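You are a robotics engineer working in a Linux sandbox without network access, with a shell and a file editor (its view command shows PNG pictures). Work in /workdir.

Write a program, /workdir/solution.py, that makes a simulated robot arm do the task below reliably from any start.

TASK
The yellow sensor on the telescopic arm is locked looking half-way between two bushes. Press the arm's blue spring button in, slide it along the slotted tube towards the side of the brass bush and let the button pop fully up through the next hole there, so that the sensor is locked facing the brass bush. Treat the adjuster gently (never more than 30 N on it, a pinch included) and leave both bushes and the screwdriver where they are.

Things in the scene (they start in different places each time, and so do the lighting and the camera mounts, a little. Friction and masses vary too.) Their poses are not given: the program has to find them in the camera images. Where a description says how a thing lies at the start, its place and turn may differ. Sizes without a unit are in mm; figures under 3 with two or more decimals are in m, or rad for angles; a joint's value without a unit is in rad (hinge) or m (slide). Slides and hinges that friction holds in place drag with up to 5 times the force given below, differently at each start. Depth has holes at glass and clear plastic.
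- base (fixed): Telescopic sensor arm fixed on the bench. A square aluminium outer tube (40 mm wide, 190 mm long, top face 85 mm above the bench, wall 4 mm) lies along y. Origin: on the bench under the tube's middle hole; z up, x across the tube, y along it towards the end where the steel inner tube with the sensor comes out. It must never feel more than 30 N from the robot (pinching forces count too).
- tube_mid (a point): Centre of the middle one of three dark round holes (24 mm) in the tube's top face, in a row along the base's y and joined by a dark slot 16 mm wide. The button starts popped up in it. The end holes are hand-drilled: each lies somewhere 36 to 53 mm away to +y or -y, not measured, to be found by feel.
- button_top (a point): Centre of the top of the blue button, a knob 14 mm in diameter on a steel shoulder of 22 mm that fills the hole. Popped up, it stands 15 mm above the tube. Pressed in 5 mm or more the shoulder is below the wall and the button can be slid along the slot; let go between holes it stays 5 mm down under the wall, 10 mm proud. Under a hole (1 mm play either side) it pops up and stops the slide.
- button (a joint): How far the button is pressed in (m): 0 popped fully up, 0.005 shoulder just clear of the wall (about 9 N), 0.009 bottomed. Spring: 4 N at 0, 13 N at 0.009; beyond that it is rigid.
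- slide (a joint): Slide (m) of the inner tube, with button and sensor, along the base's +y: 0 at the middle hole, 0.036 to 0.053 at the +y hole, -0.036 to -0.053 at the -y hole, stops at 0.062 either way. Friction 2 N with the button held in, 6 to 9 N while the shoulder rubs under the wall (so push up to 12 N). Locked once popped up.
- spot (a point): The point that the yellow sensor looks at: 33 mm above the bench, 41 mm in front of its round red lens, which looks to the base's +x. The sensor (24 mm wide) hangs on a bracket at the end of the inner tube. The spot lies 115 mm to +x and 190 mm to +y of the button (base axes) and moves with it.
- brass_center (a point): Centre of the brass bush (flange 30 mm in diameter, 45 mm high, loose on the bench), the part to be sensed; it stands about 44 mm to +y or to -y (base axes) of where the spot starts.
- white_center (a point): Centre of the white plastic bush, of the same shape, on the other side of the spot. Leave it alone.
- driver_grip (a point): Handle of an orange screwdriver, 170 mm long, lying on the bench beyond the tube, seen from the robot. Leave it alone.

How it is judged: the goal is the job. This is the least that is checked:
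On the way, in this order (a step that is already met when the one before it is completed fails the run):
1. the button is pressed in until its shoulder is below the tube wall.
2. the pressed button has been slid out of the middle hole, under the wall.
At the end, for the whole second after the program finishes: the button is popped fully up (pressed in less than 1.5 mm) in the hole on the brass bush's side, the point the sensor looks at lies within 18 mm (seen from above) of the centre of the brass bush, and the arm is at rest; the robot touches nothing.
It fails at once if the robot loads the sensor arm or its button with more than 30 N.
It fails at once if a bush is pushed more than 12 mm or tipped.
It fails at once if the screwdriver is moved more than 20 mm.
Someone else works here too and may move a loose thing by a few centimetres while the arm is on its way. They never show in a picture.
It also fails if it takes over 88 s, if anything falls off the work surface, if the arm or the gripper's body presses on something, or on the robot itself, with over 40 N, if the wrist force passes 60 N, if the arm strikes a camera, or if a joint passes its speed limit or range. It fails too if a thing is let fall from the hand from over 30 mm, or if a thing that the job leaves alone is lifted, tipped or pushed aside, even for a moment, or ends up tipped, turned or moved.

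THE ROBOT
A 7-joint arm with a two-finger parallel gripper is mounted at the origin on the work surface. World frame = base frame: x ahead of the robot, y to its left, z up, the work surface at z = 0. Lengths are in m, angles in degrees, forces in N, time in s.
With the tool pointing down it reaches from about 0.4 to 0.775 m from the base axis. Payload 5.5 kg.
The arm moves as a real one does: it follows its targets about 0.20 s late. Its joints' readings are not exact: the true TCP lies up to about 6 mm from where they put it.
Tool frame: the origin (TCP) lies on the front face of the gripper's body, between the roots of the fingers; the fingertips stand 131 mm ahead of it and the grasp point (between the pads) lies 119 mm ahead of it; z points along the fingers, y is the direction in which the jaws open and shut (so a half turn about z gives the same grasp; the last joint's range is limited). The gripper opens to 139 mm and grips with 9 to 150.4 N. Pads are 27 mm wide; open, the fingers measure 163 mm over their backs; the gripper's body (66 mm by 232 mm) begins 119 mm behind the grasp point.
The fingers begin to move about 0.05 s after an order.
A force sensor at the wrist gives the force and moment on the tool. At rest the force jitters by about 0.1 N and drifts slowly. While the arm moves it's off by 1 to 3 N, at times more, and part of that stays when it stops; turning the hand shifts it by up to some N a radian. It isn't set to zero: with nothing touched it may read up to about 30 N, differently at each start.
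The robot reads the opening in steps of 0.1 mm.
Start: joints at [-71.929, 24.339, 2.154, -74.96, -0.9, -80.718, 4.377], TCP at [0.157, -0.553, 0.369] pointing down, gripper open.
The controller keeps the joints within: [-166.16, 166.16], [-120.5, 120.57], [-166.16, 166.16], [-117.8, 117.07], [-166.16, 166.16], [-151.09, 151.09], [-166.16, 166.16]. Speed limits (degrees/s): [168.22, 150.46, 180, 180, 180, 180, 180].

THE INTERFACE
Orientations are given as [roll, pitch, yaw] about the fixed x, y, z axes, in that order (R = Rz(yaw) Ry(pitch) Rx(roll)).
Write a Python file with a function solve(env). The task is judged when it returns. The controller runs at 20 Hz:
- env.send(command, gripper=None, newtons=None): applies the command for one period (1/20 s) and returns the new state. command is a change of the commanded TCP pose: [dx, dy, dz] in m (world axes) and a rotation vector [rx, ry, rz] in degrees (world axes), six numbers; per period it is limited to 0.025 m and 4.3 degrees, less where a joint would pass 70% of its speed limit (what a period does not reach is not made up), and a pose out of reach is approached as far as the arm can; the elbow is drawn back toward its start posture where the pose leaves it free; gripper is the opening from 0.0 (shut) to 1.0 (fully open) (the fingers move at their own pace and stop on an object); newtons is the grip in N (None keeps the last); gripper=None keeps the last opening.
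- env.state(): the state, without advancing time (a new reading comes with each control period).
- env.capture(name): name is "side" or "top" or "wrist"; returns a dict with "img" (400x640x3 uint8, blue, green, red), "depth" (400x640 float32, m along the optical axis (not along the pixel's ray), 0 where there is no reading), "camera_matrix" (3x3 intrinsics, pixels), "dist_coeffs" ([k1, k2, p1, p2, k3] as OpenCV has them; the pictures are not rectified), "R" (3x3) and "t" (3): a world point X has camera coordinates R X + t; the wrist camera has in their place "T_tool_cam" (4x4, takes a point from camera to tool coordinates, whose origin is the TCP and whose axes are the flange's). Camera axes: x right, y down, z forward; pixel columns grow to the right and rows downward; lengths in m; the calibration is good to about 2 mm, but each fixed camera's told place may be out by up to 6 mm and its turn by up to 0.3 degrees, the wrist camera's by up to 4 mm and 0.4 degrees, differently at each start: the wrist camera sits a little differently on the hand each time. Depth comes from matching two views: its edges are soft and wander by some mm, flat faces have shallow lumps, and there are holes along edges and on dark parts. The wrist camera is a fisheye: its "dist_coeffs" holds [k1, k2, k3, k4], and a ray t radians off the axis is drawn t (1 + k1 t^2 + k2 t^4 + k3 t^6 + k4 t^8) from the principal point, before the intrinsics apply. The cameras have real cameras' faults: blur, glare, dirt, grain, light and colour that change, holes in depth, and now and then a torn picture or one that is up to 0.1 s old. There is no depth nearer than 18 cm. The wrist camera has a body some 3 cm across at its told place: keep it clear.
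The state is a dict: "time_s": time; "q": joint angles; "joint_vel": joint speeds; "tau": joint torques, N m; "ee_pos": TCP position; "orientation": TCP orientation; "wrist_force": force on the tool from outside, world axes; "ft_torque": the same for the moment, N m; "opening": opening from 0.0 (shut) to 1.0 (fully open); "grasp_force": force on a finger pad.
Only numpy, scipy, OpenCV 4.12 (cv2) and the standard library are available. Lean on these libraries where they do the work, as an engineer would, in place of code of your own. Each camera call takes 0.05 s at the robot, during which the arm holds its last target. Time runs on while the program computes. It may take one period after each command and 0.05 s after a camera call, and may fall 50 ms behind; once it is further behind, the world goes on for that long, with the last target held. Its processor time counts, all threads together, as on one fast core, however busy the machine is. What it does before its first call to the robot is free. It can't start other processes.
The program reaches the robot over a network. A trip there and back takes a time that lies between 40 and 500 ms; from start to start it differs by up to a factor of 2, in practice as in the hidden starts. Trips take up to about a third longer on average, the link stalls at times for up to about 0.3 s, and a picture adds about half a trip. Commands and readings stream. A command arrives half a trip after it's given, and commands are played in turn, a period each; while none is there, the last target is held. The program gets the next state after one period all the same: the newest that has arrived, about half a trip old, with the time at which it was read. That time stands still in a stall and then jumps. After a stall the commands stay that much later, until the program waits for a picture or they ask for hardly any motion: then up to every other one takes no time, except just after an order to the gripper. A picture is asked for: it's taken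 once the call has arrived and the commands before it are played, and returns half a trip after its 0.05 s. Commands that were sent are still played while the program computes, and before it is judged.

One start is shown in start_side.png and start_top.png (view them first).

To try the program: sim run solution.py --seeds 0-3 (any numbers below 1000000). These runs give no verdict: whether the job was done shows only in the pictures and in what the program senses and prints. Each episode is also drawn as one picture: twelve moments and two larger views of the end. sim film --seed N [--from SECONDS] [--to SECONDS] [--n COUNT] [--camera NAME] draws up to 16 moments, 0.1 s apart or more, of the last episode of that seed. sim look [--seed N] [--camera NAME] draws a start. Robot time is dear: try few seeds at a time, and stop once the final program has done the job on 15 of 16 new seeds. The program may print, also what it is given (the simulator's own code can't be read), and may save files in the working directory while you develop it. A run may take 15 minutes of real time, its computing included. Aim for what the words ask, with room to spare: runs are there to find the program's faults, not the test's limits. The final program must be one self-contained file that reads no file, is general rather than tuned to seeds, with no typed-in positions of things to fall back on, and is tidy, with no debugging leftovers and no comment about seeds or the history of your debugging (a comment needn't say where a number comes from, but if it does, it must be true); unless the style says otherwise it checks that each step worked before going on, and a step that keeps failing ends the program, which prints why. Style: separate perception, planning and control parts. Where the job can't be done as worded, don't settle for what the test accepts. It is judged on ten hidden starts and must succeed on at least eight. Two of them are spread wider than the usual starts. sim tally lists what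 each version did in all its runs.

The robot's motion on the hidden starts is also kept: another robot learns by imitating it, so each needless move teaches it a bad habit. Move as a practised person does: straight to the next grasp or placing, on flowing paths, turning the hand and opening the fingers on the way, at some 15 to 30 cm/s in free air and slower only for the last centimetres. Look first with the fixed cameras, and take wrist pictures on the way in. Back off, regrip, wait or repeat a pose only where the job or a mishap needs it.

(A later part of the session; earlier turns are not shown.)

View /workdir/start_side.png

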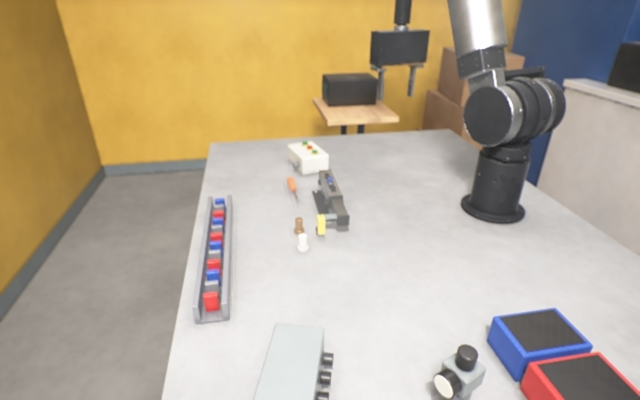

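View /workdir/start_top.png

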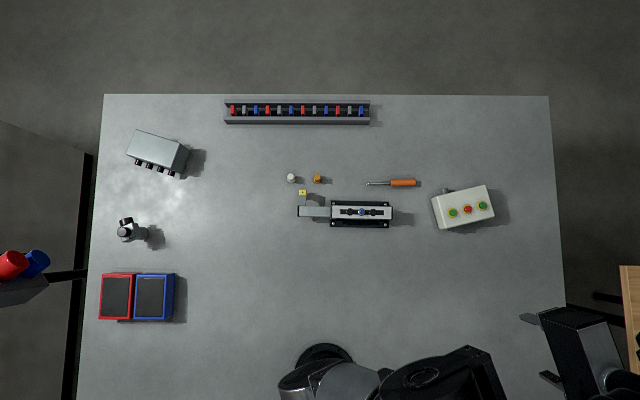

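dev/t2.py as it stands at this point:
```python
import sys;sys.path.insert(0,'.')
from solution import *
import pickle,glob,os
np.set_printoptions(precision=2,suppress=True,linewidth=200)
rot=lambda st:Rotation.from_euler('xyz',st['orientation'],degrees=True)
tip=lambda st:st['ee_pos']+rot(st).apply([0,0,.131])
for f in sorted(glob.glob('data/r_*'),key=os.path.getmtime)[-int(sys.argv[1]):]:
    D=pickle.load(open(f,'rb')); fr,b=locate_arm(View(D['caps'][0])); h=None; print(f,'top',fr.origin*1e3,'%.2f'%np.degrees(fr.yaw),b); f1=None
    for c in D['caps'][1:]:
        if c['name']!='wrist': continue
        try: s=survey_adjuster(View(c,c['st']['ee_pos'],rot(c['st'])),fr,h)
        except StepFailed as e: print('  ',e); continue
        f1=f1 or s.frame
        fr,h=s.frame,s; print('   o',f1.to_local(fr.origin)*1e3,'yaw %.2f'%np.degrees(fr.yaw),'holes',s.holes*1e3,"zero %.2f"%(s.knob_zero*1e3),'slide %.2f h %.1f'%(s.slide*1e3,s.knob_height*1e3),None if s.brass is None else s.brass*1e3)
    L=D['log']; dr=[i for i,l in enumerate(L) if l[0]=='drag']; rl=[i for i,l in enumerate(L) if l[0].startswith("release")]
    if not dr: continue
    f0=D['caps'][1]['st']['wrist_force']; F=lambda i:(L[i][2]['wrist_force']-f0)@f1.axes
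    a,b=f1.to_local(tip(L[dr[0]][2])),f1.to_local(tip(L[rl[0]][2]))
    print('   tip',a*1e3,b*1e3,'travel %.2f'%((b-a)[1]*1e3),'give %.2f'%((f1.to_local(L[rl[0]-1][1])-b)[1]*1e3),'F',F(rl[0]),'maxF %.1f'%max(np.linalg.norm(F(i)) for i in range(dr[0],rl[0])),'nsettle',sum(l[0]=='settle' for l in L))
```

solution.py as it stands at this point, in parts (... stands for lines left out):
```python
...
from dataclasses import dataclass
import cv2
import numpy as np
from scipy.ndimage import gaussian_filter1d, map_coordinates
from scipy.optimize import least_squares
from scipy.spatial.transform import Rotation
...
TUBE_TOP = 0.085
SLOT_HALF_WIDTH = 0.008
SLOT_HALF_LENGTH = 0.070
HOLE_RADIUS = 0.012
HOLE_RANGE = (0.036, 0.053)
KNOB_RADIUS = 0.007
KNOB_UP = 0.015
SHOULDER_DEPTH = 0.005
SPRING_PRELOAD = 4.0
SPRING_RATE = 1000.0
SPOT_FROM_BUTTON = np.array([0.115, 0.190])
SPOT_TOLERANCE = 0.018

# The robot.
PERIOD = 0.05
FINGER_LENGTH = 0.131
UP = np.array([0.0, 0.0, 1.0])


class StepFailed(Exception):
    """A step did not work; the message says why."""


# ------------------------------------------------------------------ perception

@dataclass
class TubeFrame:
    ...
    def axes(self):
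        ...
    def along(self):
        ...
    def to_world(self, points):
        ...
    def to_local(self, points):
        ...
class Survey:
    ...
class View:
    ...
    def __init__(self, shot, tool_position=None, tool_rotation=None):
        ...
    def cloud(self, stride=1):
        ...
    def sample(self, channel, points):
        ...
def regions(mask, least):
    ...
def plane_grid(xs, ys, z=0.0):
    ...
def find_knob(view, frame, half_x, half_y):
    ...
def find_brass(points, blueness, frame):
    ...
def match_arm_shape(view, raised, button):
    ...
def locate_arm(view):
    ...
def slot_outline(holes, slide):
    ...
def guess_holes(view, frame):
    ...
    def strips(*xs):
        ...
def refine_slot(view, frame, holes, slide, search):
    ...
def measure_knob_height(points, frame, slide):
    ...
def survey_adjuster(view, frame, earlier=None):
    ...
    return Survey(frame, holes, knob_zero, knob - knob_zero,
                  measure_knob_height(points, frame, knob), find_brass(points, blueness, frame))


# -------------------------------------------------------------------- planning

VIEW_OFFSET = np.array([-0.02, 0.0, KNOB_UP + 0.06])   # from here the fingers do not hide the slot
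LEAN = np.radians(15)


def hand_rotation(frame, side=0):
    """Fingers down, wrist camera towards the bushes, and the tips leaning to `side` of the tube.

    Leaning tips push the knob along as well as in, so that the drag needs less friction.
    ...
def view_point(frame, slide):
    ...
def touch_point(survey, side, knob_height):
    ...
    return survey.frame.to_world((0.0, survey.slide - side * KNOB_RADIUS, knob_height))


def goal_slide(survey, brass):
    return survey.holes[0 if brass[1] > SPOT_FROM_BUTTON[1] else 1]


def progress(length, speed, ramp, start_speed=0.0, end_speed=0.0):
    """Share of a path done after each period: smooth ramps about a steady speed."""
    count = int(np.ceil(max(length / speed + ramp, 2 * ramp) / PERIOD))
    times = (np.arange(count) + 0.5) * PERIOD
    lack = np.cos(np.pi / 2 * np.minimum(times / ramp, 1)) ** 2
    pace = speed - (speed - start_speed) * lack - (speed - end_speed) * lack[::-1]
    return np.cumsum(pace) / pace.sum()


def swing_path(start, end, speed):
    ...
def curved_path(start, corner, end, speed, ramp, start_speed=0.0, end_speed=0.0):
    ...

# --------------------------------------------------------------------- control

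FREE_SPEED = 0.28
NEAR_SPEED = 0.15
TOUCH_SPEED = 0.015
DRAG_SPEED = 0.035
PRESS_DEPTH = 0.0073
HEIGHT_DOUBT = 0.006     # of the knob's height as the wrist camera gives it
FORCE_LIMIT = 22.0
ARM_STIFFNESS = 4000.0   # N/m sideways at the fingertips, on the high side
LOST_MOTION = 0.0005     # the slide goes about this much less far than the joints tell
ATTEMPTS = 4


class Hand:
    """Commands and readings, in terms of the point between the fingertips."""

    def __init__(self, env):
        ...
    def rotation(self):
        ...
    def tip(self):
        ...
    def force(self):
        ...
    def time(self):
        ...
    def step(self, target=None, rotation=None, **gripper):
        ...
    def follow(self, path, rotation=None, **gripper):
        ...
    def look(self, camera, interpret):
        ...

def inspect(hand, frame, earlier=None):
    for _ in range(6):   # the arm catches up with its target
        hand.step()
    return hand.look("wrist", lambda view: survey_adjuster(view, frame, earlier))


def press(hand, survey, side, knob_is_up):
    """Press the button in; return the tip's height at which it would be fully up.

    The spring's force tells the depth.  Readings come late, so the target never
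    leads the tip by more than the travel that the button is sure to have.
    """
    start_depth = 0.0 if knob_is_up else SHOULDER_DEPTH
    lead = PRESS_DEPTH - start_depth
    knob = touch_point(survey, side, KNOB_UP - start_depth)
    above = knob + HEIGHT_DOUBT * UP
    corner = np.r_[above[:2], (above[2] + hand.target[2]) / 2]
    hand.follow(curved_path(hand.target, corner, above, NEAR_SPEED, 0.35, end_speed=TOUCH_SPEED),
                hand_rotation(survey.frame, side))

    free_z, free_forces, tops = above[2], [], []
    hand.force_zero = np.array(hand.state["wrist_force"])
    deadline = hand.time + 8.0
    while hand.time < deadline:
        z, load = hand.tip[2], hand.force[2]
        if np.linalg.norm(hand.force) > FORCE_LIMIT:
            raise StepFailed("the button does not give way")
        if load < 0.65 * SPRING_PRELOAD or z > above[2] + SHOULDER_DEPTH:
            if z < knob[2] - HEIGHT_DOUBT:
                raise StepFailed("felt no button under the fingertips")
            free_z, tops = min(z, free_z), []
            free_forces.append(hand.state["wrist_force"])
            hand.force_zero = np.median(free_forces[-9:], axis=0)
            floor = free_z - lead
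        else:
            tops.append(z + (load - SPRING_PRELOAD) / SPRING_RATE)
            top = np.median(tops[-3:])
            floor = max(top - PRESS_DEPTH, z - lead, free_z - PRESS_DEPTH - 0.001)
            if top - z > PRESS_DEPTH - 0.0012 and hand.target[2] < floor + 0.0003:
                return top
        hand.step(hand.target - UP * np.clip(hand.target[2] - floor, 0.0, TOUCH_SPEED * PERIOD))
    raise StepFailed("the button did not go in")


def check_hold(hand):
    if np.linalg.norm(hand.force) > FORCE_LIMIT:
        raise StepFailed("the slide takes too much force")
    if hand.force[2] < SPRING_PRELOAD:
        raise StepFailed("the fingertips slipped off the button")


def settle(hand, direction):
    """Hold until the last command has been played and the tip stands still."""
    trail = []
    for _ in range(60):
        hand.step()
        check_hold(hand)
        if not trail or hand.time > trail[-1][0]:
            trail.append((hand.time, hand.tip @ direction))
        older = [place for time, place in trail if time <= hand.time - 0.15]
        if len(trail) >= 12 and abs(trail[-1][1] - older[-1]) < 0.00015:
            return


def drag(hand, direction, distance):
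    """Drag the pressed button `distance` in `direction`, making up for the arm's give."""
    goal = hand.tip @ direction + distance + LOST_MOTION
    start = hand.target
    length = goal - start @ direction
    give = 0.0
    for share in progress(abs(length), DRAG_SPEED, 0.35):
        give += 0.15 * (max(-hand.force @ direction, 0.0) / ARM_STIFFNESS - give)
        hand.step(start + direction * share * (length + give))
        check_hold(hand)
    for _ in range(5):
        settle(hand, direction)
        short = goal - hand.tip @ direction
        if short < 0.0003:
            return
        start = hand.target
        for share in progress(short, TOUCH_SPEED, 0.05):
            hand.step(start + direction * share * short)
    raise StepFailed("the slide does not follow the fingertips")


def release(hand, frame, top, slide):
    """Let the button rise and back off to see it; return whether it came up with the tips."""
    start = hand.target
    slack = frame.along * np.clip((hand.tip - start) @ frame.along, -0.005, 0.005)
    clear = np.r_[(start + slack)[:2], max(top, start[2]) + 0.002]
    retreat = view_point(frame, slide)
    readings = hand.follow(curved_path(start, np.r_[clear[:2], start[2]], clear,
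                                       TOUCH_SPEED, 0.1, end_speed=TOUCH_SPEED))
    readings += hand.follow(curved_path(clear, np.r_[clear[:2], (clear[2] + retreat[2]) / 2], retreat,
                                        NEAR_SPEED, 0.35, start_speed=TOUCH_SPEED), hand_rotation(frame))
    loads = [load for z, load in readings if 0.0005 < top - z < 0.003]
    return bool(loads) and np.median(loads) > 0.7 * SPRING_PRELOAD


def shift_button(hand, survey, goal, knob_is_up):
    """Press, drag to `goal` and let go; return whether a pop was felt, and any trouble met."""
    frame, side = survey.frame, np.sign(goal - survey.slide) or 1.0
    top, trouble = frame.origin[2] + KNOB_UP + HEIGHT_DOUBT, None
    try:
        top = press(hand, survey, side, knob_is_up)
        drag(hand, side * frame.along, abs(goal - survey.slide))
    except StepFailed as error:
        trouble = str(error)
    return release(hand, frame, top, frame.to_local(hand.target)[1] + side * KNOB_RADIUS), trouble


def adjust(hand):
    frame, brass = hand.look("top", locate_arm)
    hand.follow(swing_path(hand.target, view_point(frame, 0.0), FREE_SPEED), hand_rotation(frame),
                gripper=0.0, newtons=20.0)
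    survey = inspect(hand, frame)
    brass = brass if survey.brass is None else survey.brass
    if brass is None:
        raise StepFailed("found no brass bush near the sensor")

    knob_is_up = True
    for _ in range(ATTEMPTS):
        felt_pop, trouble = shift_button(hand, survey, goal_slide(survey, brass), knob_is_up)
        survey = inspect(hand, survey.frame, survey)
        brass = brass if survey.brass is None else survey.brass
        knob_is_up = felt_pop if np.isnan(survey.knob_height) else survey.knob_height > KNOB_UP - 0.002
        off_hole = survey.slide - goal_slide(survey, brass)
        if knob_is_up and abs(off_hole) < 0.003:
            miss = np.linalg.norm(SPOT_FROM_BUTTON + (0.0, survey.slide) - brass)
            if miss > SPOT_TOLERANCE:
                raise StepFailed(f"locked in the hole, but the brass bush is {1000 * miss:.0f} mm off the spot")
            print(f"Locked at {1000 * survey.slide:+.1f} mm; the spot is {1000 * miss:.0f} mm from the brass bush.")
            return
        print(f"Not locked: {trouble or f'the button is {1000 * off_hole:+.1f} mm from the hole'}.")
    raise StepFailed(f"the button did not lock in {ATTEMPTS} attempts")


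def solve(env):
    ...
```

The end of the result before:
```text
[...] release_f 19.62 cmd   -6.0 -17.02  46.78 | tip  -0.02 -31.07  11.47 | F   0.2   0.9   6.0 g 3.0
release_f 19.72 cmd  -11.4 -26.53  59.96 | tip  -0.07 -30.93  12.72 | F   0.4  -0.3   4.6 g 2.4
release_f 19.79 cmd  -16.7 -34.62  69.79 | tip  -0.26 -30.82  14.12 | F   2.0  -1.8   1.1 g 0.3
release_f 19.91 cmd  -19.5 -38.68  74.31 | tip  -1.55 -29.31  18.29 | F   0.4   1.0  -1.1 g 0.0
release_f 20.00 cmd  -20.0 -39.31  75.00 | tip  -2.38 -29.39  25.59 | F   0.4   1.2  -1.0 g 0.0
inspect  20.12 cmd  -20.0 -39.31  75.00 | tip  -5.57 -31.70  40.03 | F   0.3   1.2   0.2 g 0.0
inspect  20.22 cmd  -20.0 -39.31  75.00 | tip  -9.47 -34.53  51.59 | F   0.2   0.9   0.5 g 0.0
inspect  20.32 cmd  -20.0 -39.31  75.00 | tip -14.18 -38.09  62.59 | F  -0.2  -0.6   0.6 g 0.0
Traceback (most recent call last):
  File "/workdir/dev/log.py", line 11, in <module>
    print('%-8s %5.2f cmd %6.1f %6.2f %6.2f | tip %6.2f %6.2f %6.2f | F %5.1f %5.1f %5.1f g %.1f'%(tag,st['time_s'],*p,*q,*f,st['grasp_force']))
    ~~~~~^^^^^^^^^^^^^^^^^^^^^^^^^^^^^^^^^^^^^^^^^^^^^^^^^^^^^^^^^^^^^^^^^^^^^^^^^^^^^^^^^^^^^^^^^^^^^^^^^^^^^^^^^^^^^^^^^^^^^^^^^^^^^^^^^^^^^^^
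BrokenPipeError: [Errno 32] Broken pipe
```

```bash
cd /workdir; python3 - <<'E'
s=open('solution.py').read()
a=s.index("    free_z, free_forces, tops"); b=s.index("def check_hold")
s=s[:a]+'''    lowest = knob[2] - HEIGHT_DOUBT
    free_forces, tops = [], []
    hand.force_zero = np.array(hand.state["wrist_force"])
    deadline = hand.time + 8.0
    while hand.time < deadline:
        z, load = hand.tip[2], hand.force[2]
        if np.linalg.norm(hand.force) > FORCE_LIMIT:
            raise StepFailed("the button does not give way")
        if load < 0.65 * SPRING_PRELOAD or z > above[2] + HEIGHT_DOUBT:
            if z < lowest:
                raise StepFailed("felt no button under the fingertips")
            tops = []
            free_forces.append(hand.state["wrist_force"])
            hand.force_zero = np.median(free_forces[-9:], axis=0)
            floor = max(min(z, above[2]) - lead, lowest - 0.001)
        else:
            tops.append(z + (load - SPRING_PRELOAD) / SPRING_RATE)
            top = np.median(tops[-3:])
            nudge = 0.001 * max(len(tops) * PERIOD - 1.5, 0.0)   # for an arm that sticks short
            floor = max(top - PRESS_DEPTH, z - lead) - nudge
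            if top - z > SHOULDER_DEPTH + 0.0007 and hand.target[2] < top - PRESS_DEPTH + 0.0003:
                return top
        hand.step(hand.target - UP * np.clip(hand.target[2] - floor, 0.0, TOUCH_SPEED * PERIOD))
    raise StepFailed("the button did not go in")


'''+s[b:]
def rep(a,b):
    global s
    assert s.count(a)==1,a
    s=s.replace(a,b)
a=s.index("def settle"); b=s.index("def drag")
s=s[:a]+'''def settle(hand, direction):
    """Hold until the tip hardly moves; return where along `direction` it will have crept to."""
    times, places = [], []
    for _ in range(60):
        hand.step()
        check_hold(hand)
        if not times or hand.time > times[-1]:
            times.append(hand.time)
            places.append(hand.tip @ direction)
        if len(times) >= 6 and times[-1] - times[0] > REACTION_TIME:
            speed = np.polyfit(times[-4:], places[-4:], 1)[0]
            if abs(speed) < 0.002:
                return places[-1] + 0.5 * speed * REACTION_TIME
    raise StepFailed("the arm does not come to rest")


'''+s[b:]
rep('''        settle(hand, direction)
        short = goal - hand.tip @ direction
''','''        short = goal - settle(hand, direction)
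''')
rep("PRESS_DEPTH = 0.0073","PRESS_DEPTH = 0.007")
rep("ATTEMPTS = 4","REACTION_TIME = 0.7      # s, about, from a command to the reading of its effect\nATTEMPTS = 4")
rep("NEAR_SPEED, 0.35, end_speed","NEAR_SPEED, 0.45, end_speed")
rep('''    readings = hand.follow(curved_path(start, np.r_[clear[:2], start[2]], clear,
                                       TOUCH_SPEED, 0.1, end_speed=TOUCH_SPEED))''','''    readings = hand.follow(curved_path(start + slack, (start + slack + clear) / 2, clear,
                                       TOUCH_SPEED, 0.1, end_speed=TOUCH_SPEED))''')
rep('''    start = hand.target
    slack = frame.along * np.clip((hand.tip - start) @ frame.along, -0.005, 0.005)
    clear = np.r_[(start + slack)[:2], max(top, start[2]) + 0.002]''','''    give = np.clip((hand.target - hand.tip) @ frame.along, -0.004, 0.004)
    start = hand.target - give * frame.along   # takes the side load off the button
    clear = np.r_[start[:2], max(top, start[2]) + 0.002]''')
rep("curved_path(start + slack, (start + slack + clear) / 2, clear,","curved_path(start, (start + clear) / 2, clear,")
open('solution.py','w').write(s)
s=open('dev/t2.py').read()
rep("    if not dr: continue\n","    if not dr: continue\n    rl=[i for i in rl if i>dr[0]]\n")
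rep("'give %.2f'%((f1.to_local(L[rl[0]-1][1])-b)[1]*1e3),","'ext %.2f'%(max(abs((f1.to_local(tip(L[i][2]))-a)[1]) for i in range(rl[0],rl[0]+12))*1e3),'ERR %.2f'%((abs(s.slide)-abs(s.holes[int(s.slide<0)]))*1e3),")
open('dev/t2.py','w').write(s)
E
cat solution.py dev/wrap.py > dev/run.py; sim run dev/run.py --seeds 10-15;  python3 dev/t2.py 6
```

```text
seed 10: ran (14.12 s, 0.13 s of it while the program computed)
  peaks (forces smoothed over 0.04 s; joint_speed as a share of its limit): {'wrist_N': 11.71, 'joint_speed': 0.21}
  printed:
    Locked at -37.3 mm; the spot is 12 mm from the brass bush.
    saved r_03a0f3
seed 11: ran (12.32 s, 0.09 s of it while the program computed)
  peaks (forces smoothed over 0.04 s; joint_speed as a share of its limit): {'wrist_N': 11.27, 'joint_speed': 0.32}
  printed:
    Locked at +38.9 mm; the spot is 2 mm from the brass bush.
    saved r_ac3bc6
seed 12: ran (14.85 s, 0.1 s of it while the program computed)
  peaks (forces smoothed over 0.04 s; joint_speed as a share of its limit): {'wrist_N': 12.84, 'joint_speed': 0.24}
  printed:
    Locked at +52.2 mm; the spot is 9 mm from the brass bush.
    saved r_a10ea4
seed 13: ran (13.98 s, 0.07 s of it while the program computed)
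  peaks (forces smoothed over 0.04 s; joint_speed as a share of its limit): {'wrist_N': 12.53, 'joint_speed': 0.2}
  printed:
    Locked at +52.7 mm; the spot is 10 mm from the brass bush.
    saved r_53d15a
seed 14: ran (13.77 s, 0.14 s of it while the program computed)
  peaks (forces smoothed over 0.04 s; joint_speed as a share of its limit): {'wrist_N': 12.88, 'joint_speed': 0.23}
  printed:
    Locked at +37.5 mm; the spot is 4 mm from the brass bush.
    saved r_75fda7
seed 15: ran (14.42 s, 0.11 s of it while the program computed)
  peaks (forces smoothed over 0.04 s; joint_speed as a share of its limit): {'wrist_N': 12.86, 'joint_speed': 0.2}
  printed:
    Locked at -36.6 mm; the spot is 13 mm from the brass bush.
    saved r_209dbe
seed 10 drawn, picture: /workdir/pics/film_21_10.png
seed 11 drawn, picture: /workdir/pics/film_21_11.png
seed 12 drawn, picture: /workdir/pics/film_21_12.png
seed 13 drawn, picture: /workdir/pics/film_21_13.png
seed 14 drawn, picture: /workdir/pics/film_21_14.png
seed 15 drawn, picture: /workdir/pics/film_21_15.png
6 run
data/r_ac3bc6.pkl top [ 401.15 -116.31   85.  ] -36.63 [0.11 0.23]
   o [0. 0. 0.] yaw -36.36 holes [ 38.72 -51.59] zero 0.07 slide 0.00 h 15.3 [112.19 228.87]
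   o [ 0.39 -1.    2.29] yaw -36.47 holes [ 38.72 -51.59] zero 0.07 slide 38.91 h 15.1 [112.78 229.87]
   tip [ 0.26 -6.95  8.89] [ 0.01 32.41  8.13] travel 39.36 ext 39.36 ERR 0.19 F [ 0.9  -2.12 10.81] maxF 11.4 nsettle 15
data/r_53d15a.pkl top [584.43 -70.74  85.  ] -13.33 [0.12 0.24]
   o [0. 0. 0.] yaw -13.16 holes [ 52.7  -52.86] zero -0.19 slide 0.00 h 14.8 [116.04 232.01]
   o [-0.47 -1.27  1.52] yaw -13.22 holes [ 52.7  -52.86] zero -0.19 slide 52.66 h 15.5 [116.78 233.01]
   tip [ 0.16 -7.05  4.01] [-0.16 46.3   2.3 ] travel 53.35 ext 53.35 ERR -0.04 F [ 0.05 -2.26 12.53] maxF 13.0 nsettle 14
data/r_03a0f3.pkl top [ 507.63 -120.98   85.  ] -19.41 [0.11 0.15]
   o [0. 0. 0.] yaw -19.44 holes [ 36.17 -36.89] zero -0.58 slide 0.00 h 15.3 [113.37 141.96]
   o [-2.04  2.16  0.76] yaw -19.06 holes [ 36.17 -36.89] zero -0.58 slide -37.31 h 15.3 [113.02 140.54]
   tip [ 0.56  6.14 10.66] [  0.67 -31.75  10.03] travel -37.89 ext 37.90 ERR 0.42 F [-0.88  2.79 10.32] maxF 11.9 nsettle 23
data/r_a10ea4.pkl top [475.17 111.67  85.  ] 19.03 [0.12 0.24]
   o [0. 0. 0.] yaw 19.09 holes [ 52.34 -38.49] zero -0.16 slide 0.00 h 15.4 [116.83 232.58]
   o [-1.29 -1.25  1.06] yaw 18.90 holes [ 52.34 -38.49] zero -0.16 slide 52.24 h 15.2 [116.46 233.6 ]
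   tip [ 0.19 -7.09  3.87] [ 0.09 45.75  2.95] travel 52.84 ext 52.88 ERR -0.10 F [-1.23 -4.72 12.08] maxF 13.6 nsettle 15
data/r_75fda7.pkl top [ 484.55 -128.8    85.  ] -7.32 [0.12 0.23]
   o [0. 0. 0.] yaw -8.64 holes [ 37.47 -36.9 ] zero -0.47 slide 0.00 h 15.4 [116.23 230.65]
   o [-1.29 -1.51  1.47] yaw -8.80 holes [ 37.47 -36.9 ] zero -0.47 slide 37.51 h 15.5 [116.45 230.75]
   tip [-0.3  -6.97  6.2 ] [-0.25 30.97  4.84] travel 37.94 ext 38.01 ERR 0.04 F [-2.72 -2.87 12.05] maxF 13.3 nsettle 17
data/r_209dbe.pkl top [565.74 -34.38  85.  ] -1.47 [0.12 0.14]
   o [0. 0. 0.] yaw -2.07 holes [ 36.39 -36.33] zero -0.55 slide 0.00 h 15.3 [114.9  142.48]
   o [-1.84  2.81  1.64] yaw -1.63 holes [ 36.39 -36.33] zero -0.55 slide -36.61 h 15.3 [115.54 140.75]
   tip [0.05 6.76 5.33] [  0.3  -30.32   4.78] travel -37.07 ext 37.08 ERR 0.28 F [-1.43  5.85 10.7 ] maxF 13.0 nsettle 22
```

```bash
cd /workdir; cat > dev/kin.py <<'E'
import pickle,glob,numpy as np,os
from scipy.spatial.transform import Rotation as R
from scipy.optimize import least_squares
np.set_printoptions(precision=3,suppress=True,linewidth=200)
S=[]
for f in sorted(glob.glob('data/r_*'),key=os.path.getmtime):
    L=pickle.load(open(f,'rb'))['log']; q=np.array([l[2]['q'] for l in L]); print(f,q.min(0).round(),q.max(0).round()); S+=[l[2] for l in L[::10]]
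P=np.array([s['ee_pos'] for s in S]);Z=np.array([R.from_euler('xyz',s['orientation'],degrees=True).apply([0,0,1]) for s in S]);q4=np.radians([s['q'][3] for s in S])
def res(p):
    W=P-p[0]*Z-[0,0,p[1]]; return np.linalg.norm(W,axis=1)-np.sqrt(p[2]+p[3]*np.cos(q4+p[4]))
r=least_squares(res,[.3,.35,.3,.3,0]);print(r.x,abs(r.fun).max())
p=r.x
for a in(-117.8,-113,-110,-100,-20,0):print(a,np.sqrt(p[2]+p[3]*np.cos(np.radians(a)+p[4])))
E
python3 dev/kin.py
```

View /workdir/pics/film_21_11.png

```text
data/r_1a3c3f.pkl [ -72.    9.   -4. -109.   -2.  -81.    4.] [  7.  24.  12. -75.   2. -54.  35.]
data/r_c9312a.pkl [ -72.    9.   -7. -109.   -3.  -81.  -23.] [ 12.  24.  17. -75.   2. -53.   4.]
data/r_9e8a0f.pkl [-72.  24.   1. -87.  -8. -81. -21.] [ -2.  33.  20. -75.  -0. -63.   4.]
data/r_dd70e8.pkl [-72.  17.  -3. -98.  -6. -81.  -5.] [ 12.  27.  18. -75.   1. -59.   4.]
data/r_46a832.pkl [ -72.   15.   -4. -101.   -4.  -81.    4.] [ 13.  26.  15. -75.   2. -57.  26.]
data/r_c263cf.pkl [-72.  18.  -2. -96.  -6. -81.   4.] [ 12.  28.  17. -75.   1. -59.  18.]
data/r_3657e3.pkl [ -72.   14.  -11. -107.  -21.  -81.  -13.] [ 37.  27.  20. -75.   2. -52.  16.]
data/r_b1e12d.pkl [-72.  18.  -6. -96. -19. -81.   4.] [ 26.  33.  17. -75.   1. -62.  34.]
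data/r_ac3bc6.pkl [ -72.    5.   -5. -114.   -2.  -81.   -5.] [ -7.  24.  10. -75.  21. -50.  28.]
data/r_53d15a.pkl [-72.  23.   2. -88.  -7. -81.  -7.] [ -5.  31.  16. -75.  13. -62.  16.]
data/r_03a0f3.pkl [-72.  17.  -6. -98. -18. -81.   4.] [  4.  30.  13. -75.  -1. -60.  32.]
data/r_a10ea4.pkl [ -72.   12.   -1. -104.   -4.  -81.  -22.] [ 20.  25.  19. -75.  16. -60.   5.]
data/r_75fda7.pkl [ -72.   14.    0. -101.   -4.  -81.  -22.] [-15.  26.  14. -75.  15. -62.   4.]
data/r_209dbe.pkl [-72.  21.  -5. -92. -19. -81.   4.] [ 13.  32.  17. -75.  -1. -61.  25.]
[0.277 0.351 0.063 0.435 0.702] 0.03243086812735352
-117.8 0.39575947157447433
-113 0.43803447780323435
-110 0.46201909564391963
-100 0.5311508312828197
-20 0.6868186334718318
0 0.629032036667119
```

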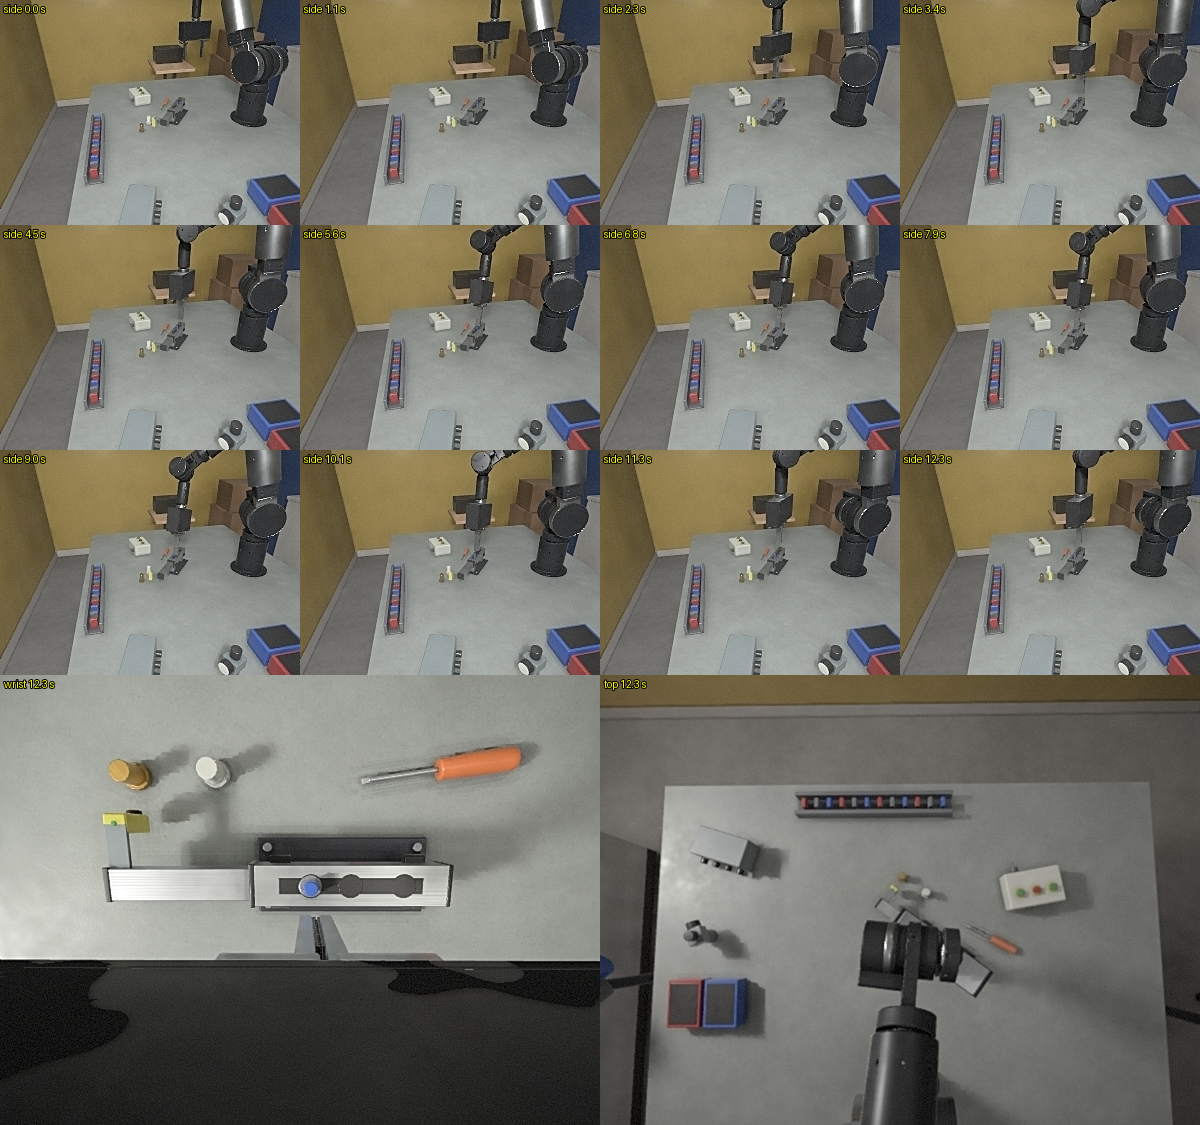

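```bash
cd /workdir; cat > dev/kin.py <<'E'
import pickle,glob,numpy as np,os,itertools
from scipy.spatial.transform import Rotation as R
from scipy.optimize import least_squares
np.set_printoptions(precision=4,suppress=True,linewidth=200)
S=[]
for f in sorted(glob.glob('data/r_*'),key=os.path.getmtime):
    L=pickle.load(open(f,'rb'))['log']; S+=[l[2] for l in L[::10]]
P=np.array([s['ee_pos'] for s in S]);Z=np.array([R.from_euler('xyz',s['orientation'],degrees=True).apply([0,0,1]) for s in S]);q=np.radians([s['q'] for s in S])
best=[]
for sg in itertools.product((1,-1),repeat=2):
    s=[1,1,sg[0],-1,sg[1],-1,1]; r=R.identity(len(q)); M=[]
    for i in range(7):
        r=r*R.from_euler('zy'[i%2],s[i]*q[:,i]); M.append(r.as_matrix())
    e=abs(M[-1][:,:,2]-Z).max()
    A=np.concatenate([M[0][:,:,[2,0]],M[2][:,:,[2,0]],M[4][:,:,[2,0]],M[5][:,:,[2,0]],M[3][:,:,[0]]],2).reshape(-1,9)
    x=np.linalg.lstsq(A,P.ravel(),rcond=None)[0]; print(s,e,x,abs(A@x-P.ravel()).max())
E
python3 dev/kin.py
```

```text
[1, 1, 1, -1, 1, -1, 1] 8.465992663853061e-16 [ 0.3382  0.1108  0.4211 -0.0194  0.3883  0.0862  0.2626  0.058  -0.0476] 0.05531390901048133
[1, 1, 1, -1, -1, -1, 1] 0.5752758846582673 [ 0.2892  0.1294  0.4116  0.0205  0.3737 -0.556   0.1941  0.096   0.5891] 0.07046834257627177
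[1, 1, -1, -1, 1, -1, 1] 0.2112171152936122 [ 0.0849  0.7442  0.4021  0.0028  0.3974  0.019  -0.0358  0.7106  0.0511] 0.10649113487826249
[1, 1, -1, -1, -1, -1, 1] 0.5042481868343677 [ 0.0379  0.7959  0.3921  0.0337  0.3779 -0.6492 -0.097   0.7682  0.7146] 0.06835558197514016
```

```bash
cd /workdir; cat >> dev/kin.py <<'E'
s=[1,1,1,-1,1,-1,1]; r=R.identity(len(q)); M=[]
for i in range(7):
    r=r*R.from_euler('zy'[i%2],s[i]*q[:,i]); M.append(r.as_matrix())
cols={'z0':M[0][:,:,2],'x0':M[0][:,:,0],'y0':M[0][:,:,1],'z2':M[2][:,:,2],'x2':M[2][:,:,0],'y2':M[2][:,:,1],'z4':M[4][:,:,2],'x3':M[3][:,:,0],'x4':M[4][:,:,0],'y4':M[4][:,:,1],'z6':M[6][:,:,2],'x5':M[5][:,:,0],'x6':M[6][:,:,0],'y6':M[6][:,:,1]}
A=np.stack(list(cols.values()),2).reshape(-1,len(cols));x=np.linalg.lstsq(A,P.ravel(),rcond=None)[0];print(dict(zip(cols,x.round(4).tolist())),abs(A@x-P.ravel()).max())
E
python3 dev/kin.py | tail -1
```

```text
{'z0': 0.3235, 'x0': -0.0, 'y0': 0.0992, 'z2': 0.467, 'x2': 0.0, 'y2': -0.0761, 'z4': 0.3825, 'x3': 0.0, 'x4': 0.0, 'y4': -0.0598, 'z6': 0.3168, 'x5': -0.0, 'x6': 0.0, 'y6': -0.0} 6.661338147750939e-16
```

```bash
cd /workdir; python3 - <<'E'
s=open('solution.py').read()
def rep(a,b):
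    global s
    assert s.count(a)==1,a
    s=s.replace(a,b)
rep('''FINGER_LENGTH = 0.131
''','''FINGER_LENGTH = 0.131
TIP_FACE = np.array([0.027, 0.024])   # of the shut fingers, along the tool's x and y
SHOULDER = np.array([0.0, 0.0, 0.3235])
WRIST_TO_TIP = 0.448
LEAST_REACH = 0.47                    # shoulder to wrist; the elbow is at its limit near 0.445
''')
a=s.index("LEAN = np.radians"); b=s.index("def progress")
s=s[:a]+'''LEAN = 15.0             # degrees
CORNER_DROP = 0.0043    # most that a corner of the tips may hang below the knob's top


@dataclass
class Stroke:
    """One press and drag."""
    frame: TubeFrame
    rotation: Rotation
    touch: np.ndarray       # where the tips meet the knob
    direction: np.ndarray
    distance: float
    start_depth: float      # how far the button is in already


def hand_rotation(frame, lean=0.0, pitch=0.0):
    """Fingers down, wrist camera towards the bushes; tips `lean` degrees to +y, `pitch` to -x."""
    return Rotation.from_euler("xyz", [180 + lean, pitch, np.degrees(frame.yaw)], degrees=True)


def view_point(frame, slide):
    """Where the tips are for a wrist picture: higher up if that is too near the robot."""
    x, y, z = frame.to_world(VIEW_OFFSET + (0.0, slide, 0.0))
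    least_z = SHOULDER[2] + np.sqrt(max(LEAST_REACH ** 2 - x ** 2 - y ** 2, 0.0)) - WRIST_TO_TIP
    return np.array([x, y, max(z, least_z)])


def goal_slide(survey, brass):
    return survey.holes[0 if brass[1] > SPOT_FROM_BUTTON[1] else 1]


def plan_stroke(survey, goal, knob_is_up):
    """Lean the tips so that they push the knob along as well as in, and need less friction.

    Near the robot the hand also pitches, or leans less, to keep the elbow off its limit.
    """
    frame, side = survey.frame, 1.0 if goal >= survey.slide else -1.0
    start_depth = 0.0 if knob_is_up else SHOULDER_DEPTH
    ends = frame.to_world([(0.0, slide, KNOB_UP / 2) for slide in (survey.slide, goal)])
    tilts = [(lean, pitch) for lean in np.arange(LEAN, 0, -1) for pitch in range(16)
             if TIP_FACE / 2 @ np.sin(np.radians([pitch, lean])) < CORNER_DROP]
    for lean, pitch in sorted(tilts, key=lambda tilt: tilt[1] - tilt[0]):
        rotation = hand_rotation(frame, side * lean, pitch)
        fingers = rotation.apply(UP)
        forward = fingers * (1, 1, 0) / np.linalg.norm(fingers[:2])
        wrists = ends - KNOB_RADIUS * forward - WRIST_TO_TIP * fingers
        if np.linalg.norm(wrists - SHOULDER, axis=1).min() > LEAST_REACH:
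            touch = frame.to_world((0.0, survey.slide, KNOB_UP - start_depth)) - KNOB_RADIUS * forward
            return Stroke(frame, rotation, touch, side * frame.along, abs(goal - survey.slide), start_depth)
    raise StepFailed("the button is too near the robot to be reached")


'''+s[b:]
rep('''    for _ in range(6):   # the arm catches up with its target
        hand.step()
    return hand.look("wrist", lambda view: survey_adjuster(view, frame, earlier))
''','''    """Survey the adjuster with the wrist camera, once the arm has caught up with its target."""
    def interpret(view):
        if np.linalg.norm(hand.tip - hand.target) > 0.004:
            raise StepFailed("the arm has not arrived above the button")
        return survey_adjuster(view, frame, earlier)

    for _ in range(8):
        hand.step()
    return hand.look("wrist", interpret)
''')
rep("def press(hand, survey, side, knob_is_up):","def press(hand, stroke):")
rep('''    start_depth = 0.0 if knob_is_up else SHOULDER_DEPTH
    lead = PRESS_DEPTH - start_depth
    knob = touch_point(survey, side, KNOB_UP - start_depth)
    above = knob + HEIGHT_DOUBT * UP
''','''    lead = PRESS_DEPTH - stroke.start_depth
    above = stroke.touch + HEIGHT_DOUBT * UP
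''')
rep("                hand_rotation(survey.frame, side))","                stroke.rotation)")
rep("lowest = knob[2] -","lowest = stroke.touch[2] -")
a=s.index("def shift_button"); b=s.index("def adjust")
s=s[:a]+'''def make_stroke(hand, stroke):
    """Press, drag and let go; return whether a pop was felt, and any trouble met."""
    top, trouble = stroke.touch[2] + stroke.start_depth + HEIGHT_DOUBT, None
    try:
        top = press(hand, stroke)
        drag(hand, stroke.direction, stroke.distance)
    except StepFailed as error:
        trouble = str(error)
    slide = stroke.frame.to_local(hand.target + KNOB_RADIUS * stroke.direction)[1]
    return release(hand, stroke.frame, top, slide), trouble


'''+s[b:]
rep("shift_button(hand, survey, goal_slide(survey, brass), knob_is_up)","make_stroke(hand, plan_stroke(survey, goal_slide(survey, brass), knob_is_up))")
open('solution.py','w').write(s)
E
cat > dev/force.py <<'E'

_ps=plan_stroke; _n=[]
def plan_stroke(survey,goal,up):
    if not _n: goal+=OFF*np.sign(goal)
    _n.append(1); s=_ps(survey,goal,up); print('stroke',s.rotation.as_euler('xyz',degrees=True),s.distance,s.start_depth,survey.knob_height); return s
_ms=make_stroke
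def make_stroke(h,s):
    r=_ms(h,s); print('felt',r); return r
E
python3 - <<'E'
import sys;sys.path.insert(0,'.')
from solution import *
for r in (.36,.38,.40,.43,.47):
  for yaw in (-45,-20,0,45):
    o=[]
    for g in(.053,-.053):
        try: e=plan_stroke(Survey(TubeFrame(np.array([r,0,.085]),np.radians(yaw)),None,0,0,0,None),g,True).rotation.as_euler('xyz',degrees=True); o.append((round(180-abs(e[0])),round(e[1])))
        except StepFailed: o.append(None)
    print(r,yaw,o)
E
(cat solution.py; echo "OFF=-0.004; LEAST_REACH=0.50"; cat dev/force.py dev/wrap.py) > dev/run_a.py
(cat solution.py; echo "OFF=0.003"; cat dev/force.py dev/wrap.py) > dev/run_b.py
sim run dev/run_a.py --seeds 11; sim run dev/run_b.py --seeds 1; python3 dev/t2.py 2
```

```text
0.36 -45 [(4, 13), (15, 3)]
0.36 -20 [(9, 10), (13, 6)]
0.36 0 [(11, 8), (11, 8)]
0.36 45 [(15, 3), (4, 13)]
0.38 -45 [(6, 12), (15, 0)]
0.38 -20 [(11, 8), (15, 3)]
0.38 0 [(15, 5), (15, 5)]
0.38 45 [(15, 0), (6, 12)]
0.4 -45 [(8, 10), (15, 0)]
0.4 -20 [(13, 6), (15, 0)]
0.4 0 [(15, 3), (15, 3)]
0.4 45 [(15, 0), (8, 10)]
0.43 -45 [(11, 8), (15, 0)]
0.43 -20 [(15, 3), (15, 0)]
0.43 0 [(15, 0), (15, 0)]
0.43 45 [(15, 0), (11, 8)]
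0.47 -45 [(15, 5), (15, 0)]
0.47 -20 [(15, 0), (15, 0)]
0.47 0 [(15, 0), (15, 0)]
0.47 45 [(15, 0), (15, 5)]
seed 11: ran (19.75 s, 0.14 s of it while the program computed)
  peaks (forces smoothed over 0.04 s; joint_speed as a share of its limit): {'wrist_N': 11.61, 'joint_speed': 0.26}
  printed:
    stroke [-169.        8.      -36.3062] 0.03470131128394155 0.0 0.015533198378528897
    felt (False, None)
    Not locked: the button is -3.2 mm from the hole.
    stroke [-168.        7.      -36.3642] 0.003157829628984421 0.005 0.01056343077790664
    felt (True, None)
    Locked at +37.9 mm; the spot is 4 mm from the brass bush.
    saved r_2bb35e
seed 11 drawn, picture: /workdir/pics/film_22_11.png
1 run
seed 1: ran (25.27 s, 0.27 s of it while the program computed)
  peaks (forces smoothed over 0.04 s; joint_speed as a share of its limit): {'wrist_N': 13.55, 'joint_speed': 0.25}
  printed:
    stroke [165.       0.      27.1283] 0.039685275417465846 0.0 0.014948983971165673
    felt (False, None)
    Not locked: the button is -4.0 mm from the hole.
    stroke [-165.       0.      27.129] 0.0039758040848107 0.005 0.010587025185684634
    felt (True, None)
    Locked at -36.3 mm; the spot is 11 mm from the brass bush.
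    saved r_afbae0
seed 1 drawn, picture: /workdir/pics/film_23_1.png
1 run
data/r_2bb35e.pkl top [ 401.15 -116.31   85.  ] -36.63 [0.11 0.23]
   o [0. 0. 0.] yaw -36.31 holes [ 38.7  -51.56] zero -0.02 slide 0.00 h 15.5 [112.24 229.05]
   o [-0.93 -0.49  0.37] yaw -36.36 holes [ 38.7  -51.56] zero -0.02 slide 35.54 h 10.6 [112.28 229.7 ]
   o [-1.04 -0.29  0.53] yaw -36.33 holes [ 38.7  -51.56] zero -0.02 slide 37.86 h 15.4 [112.42 230.28]
   tip [ 4.74 -5.6   9.04] [ 4.53 29.54  8.32] travel 35.14 ext 35.19 ERR -0.84 F [ 3.18 -1.86 11.18] maxF 11.9 nsettle 30
data/r_afbae0.pkl top [500.22 108.75  85.  ] 27.39 [0.12 0.15]
   o [0. 0. 0.] yaw 27.13 holes [ 37.16 -36.69] zero 0.42 slide 0.00 h 14.9 [115.88 144.09]
   o [-0.64 -1.08  0.33] yaw 27.13 holes [ 37.16 -36.69] zero 0.42 slide -40.66 h 10.6 [115.92 143.23]
   o [-0.64 -0.78  0.28] yaw 27.10 holes [ 37.16 -36.69] zero 0.42 slide -36.33 h 15.0 [115.08 142.87]
   tip [0.01 6.78 6.74] [  0.14 -34.18   5.85] travel -40.96 ext 40.96 ERR -0.36 F [-2.51  6.3  10.67] maxF 13.3 nsettle 63
```

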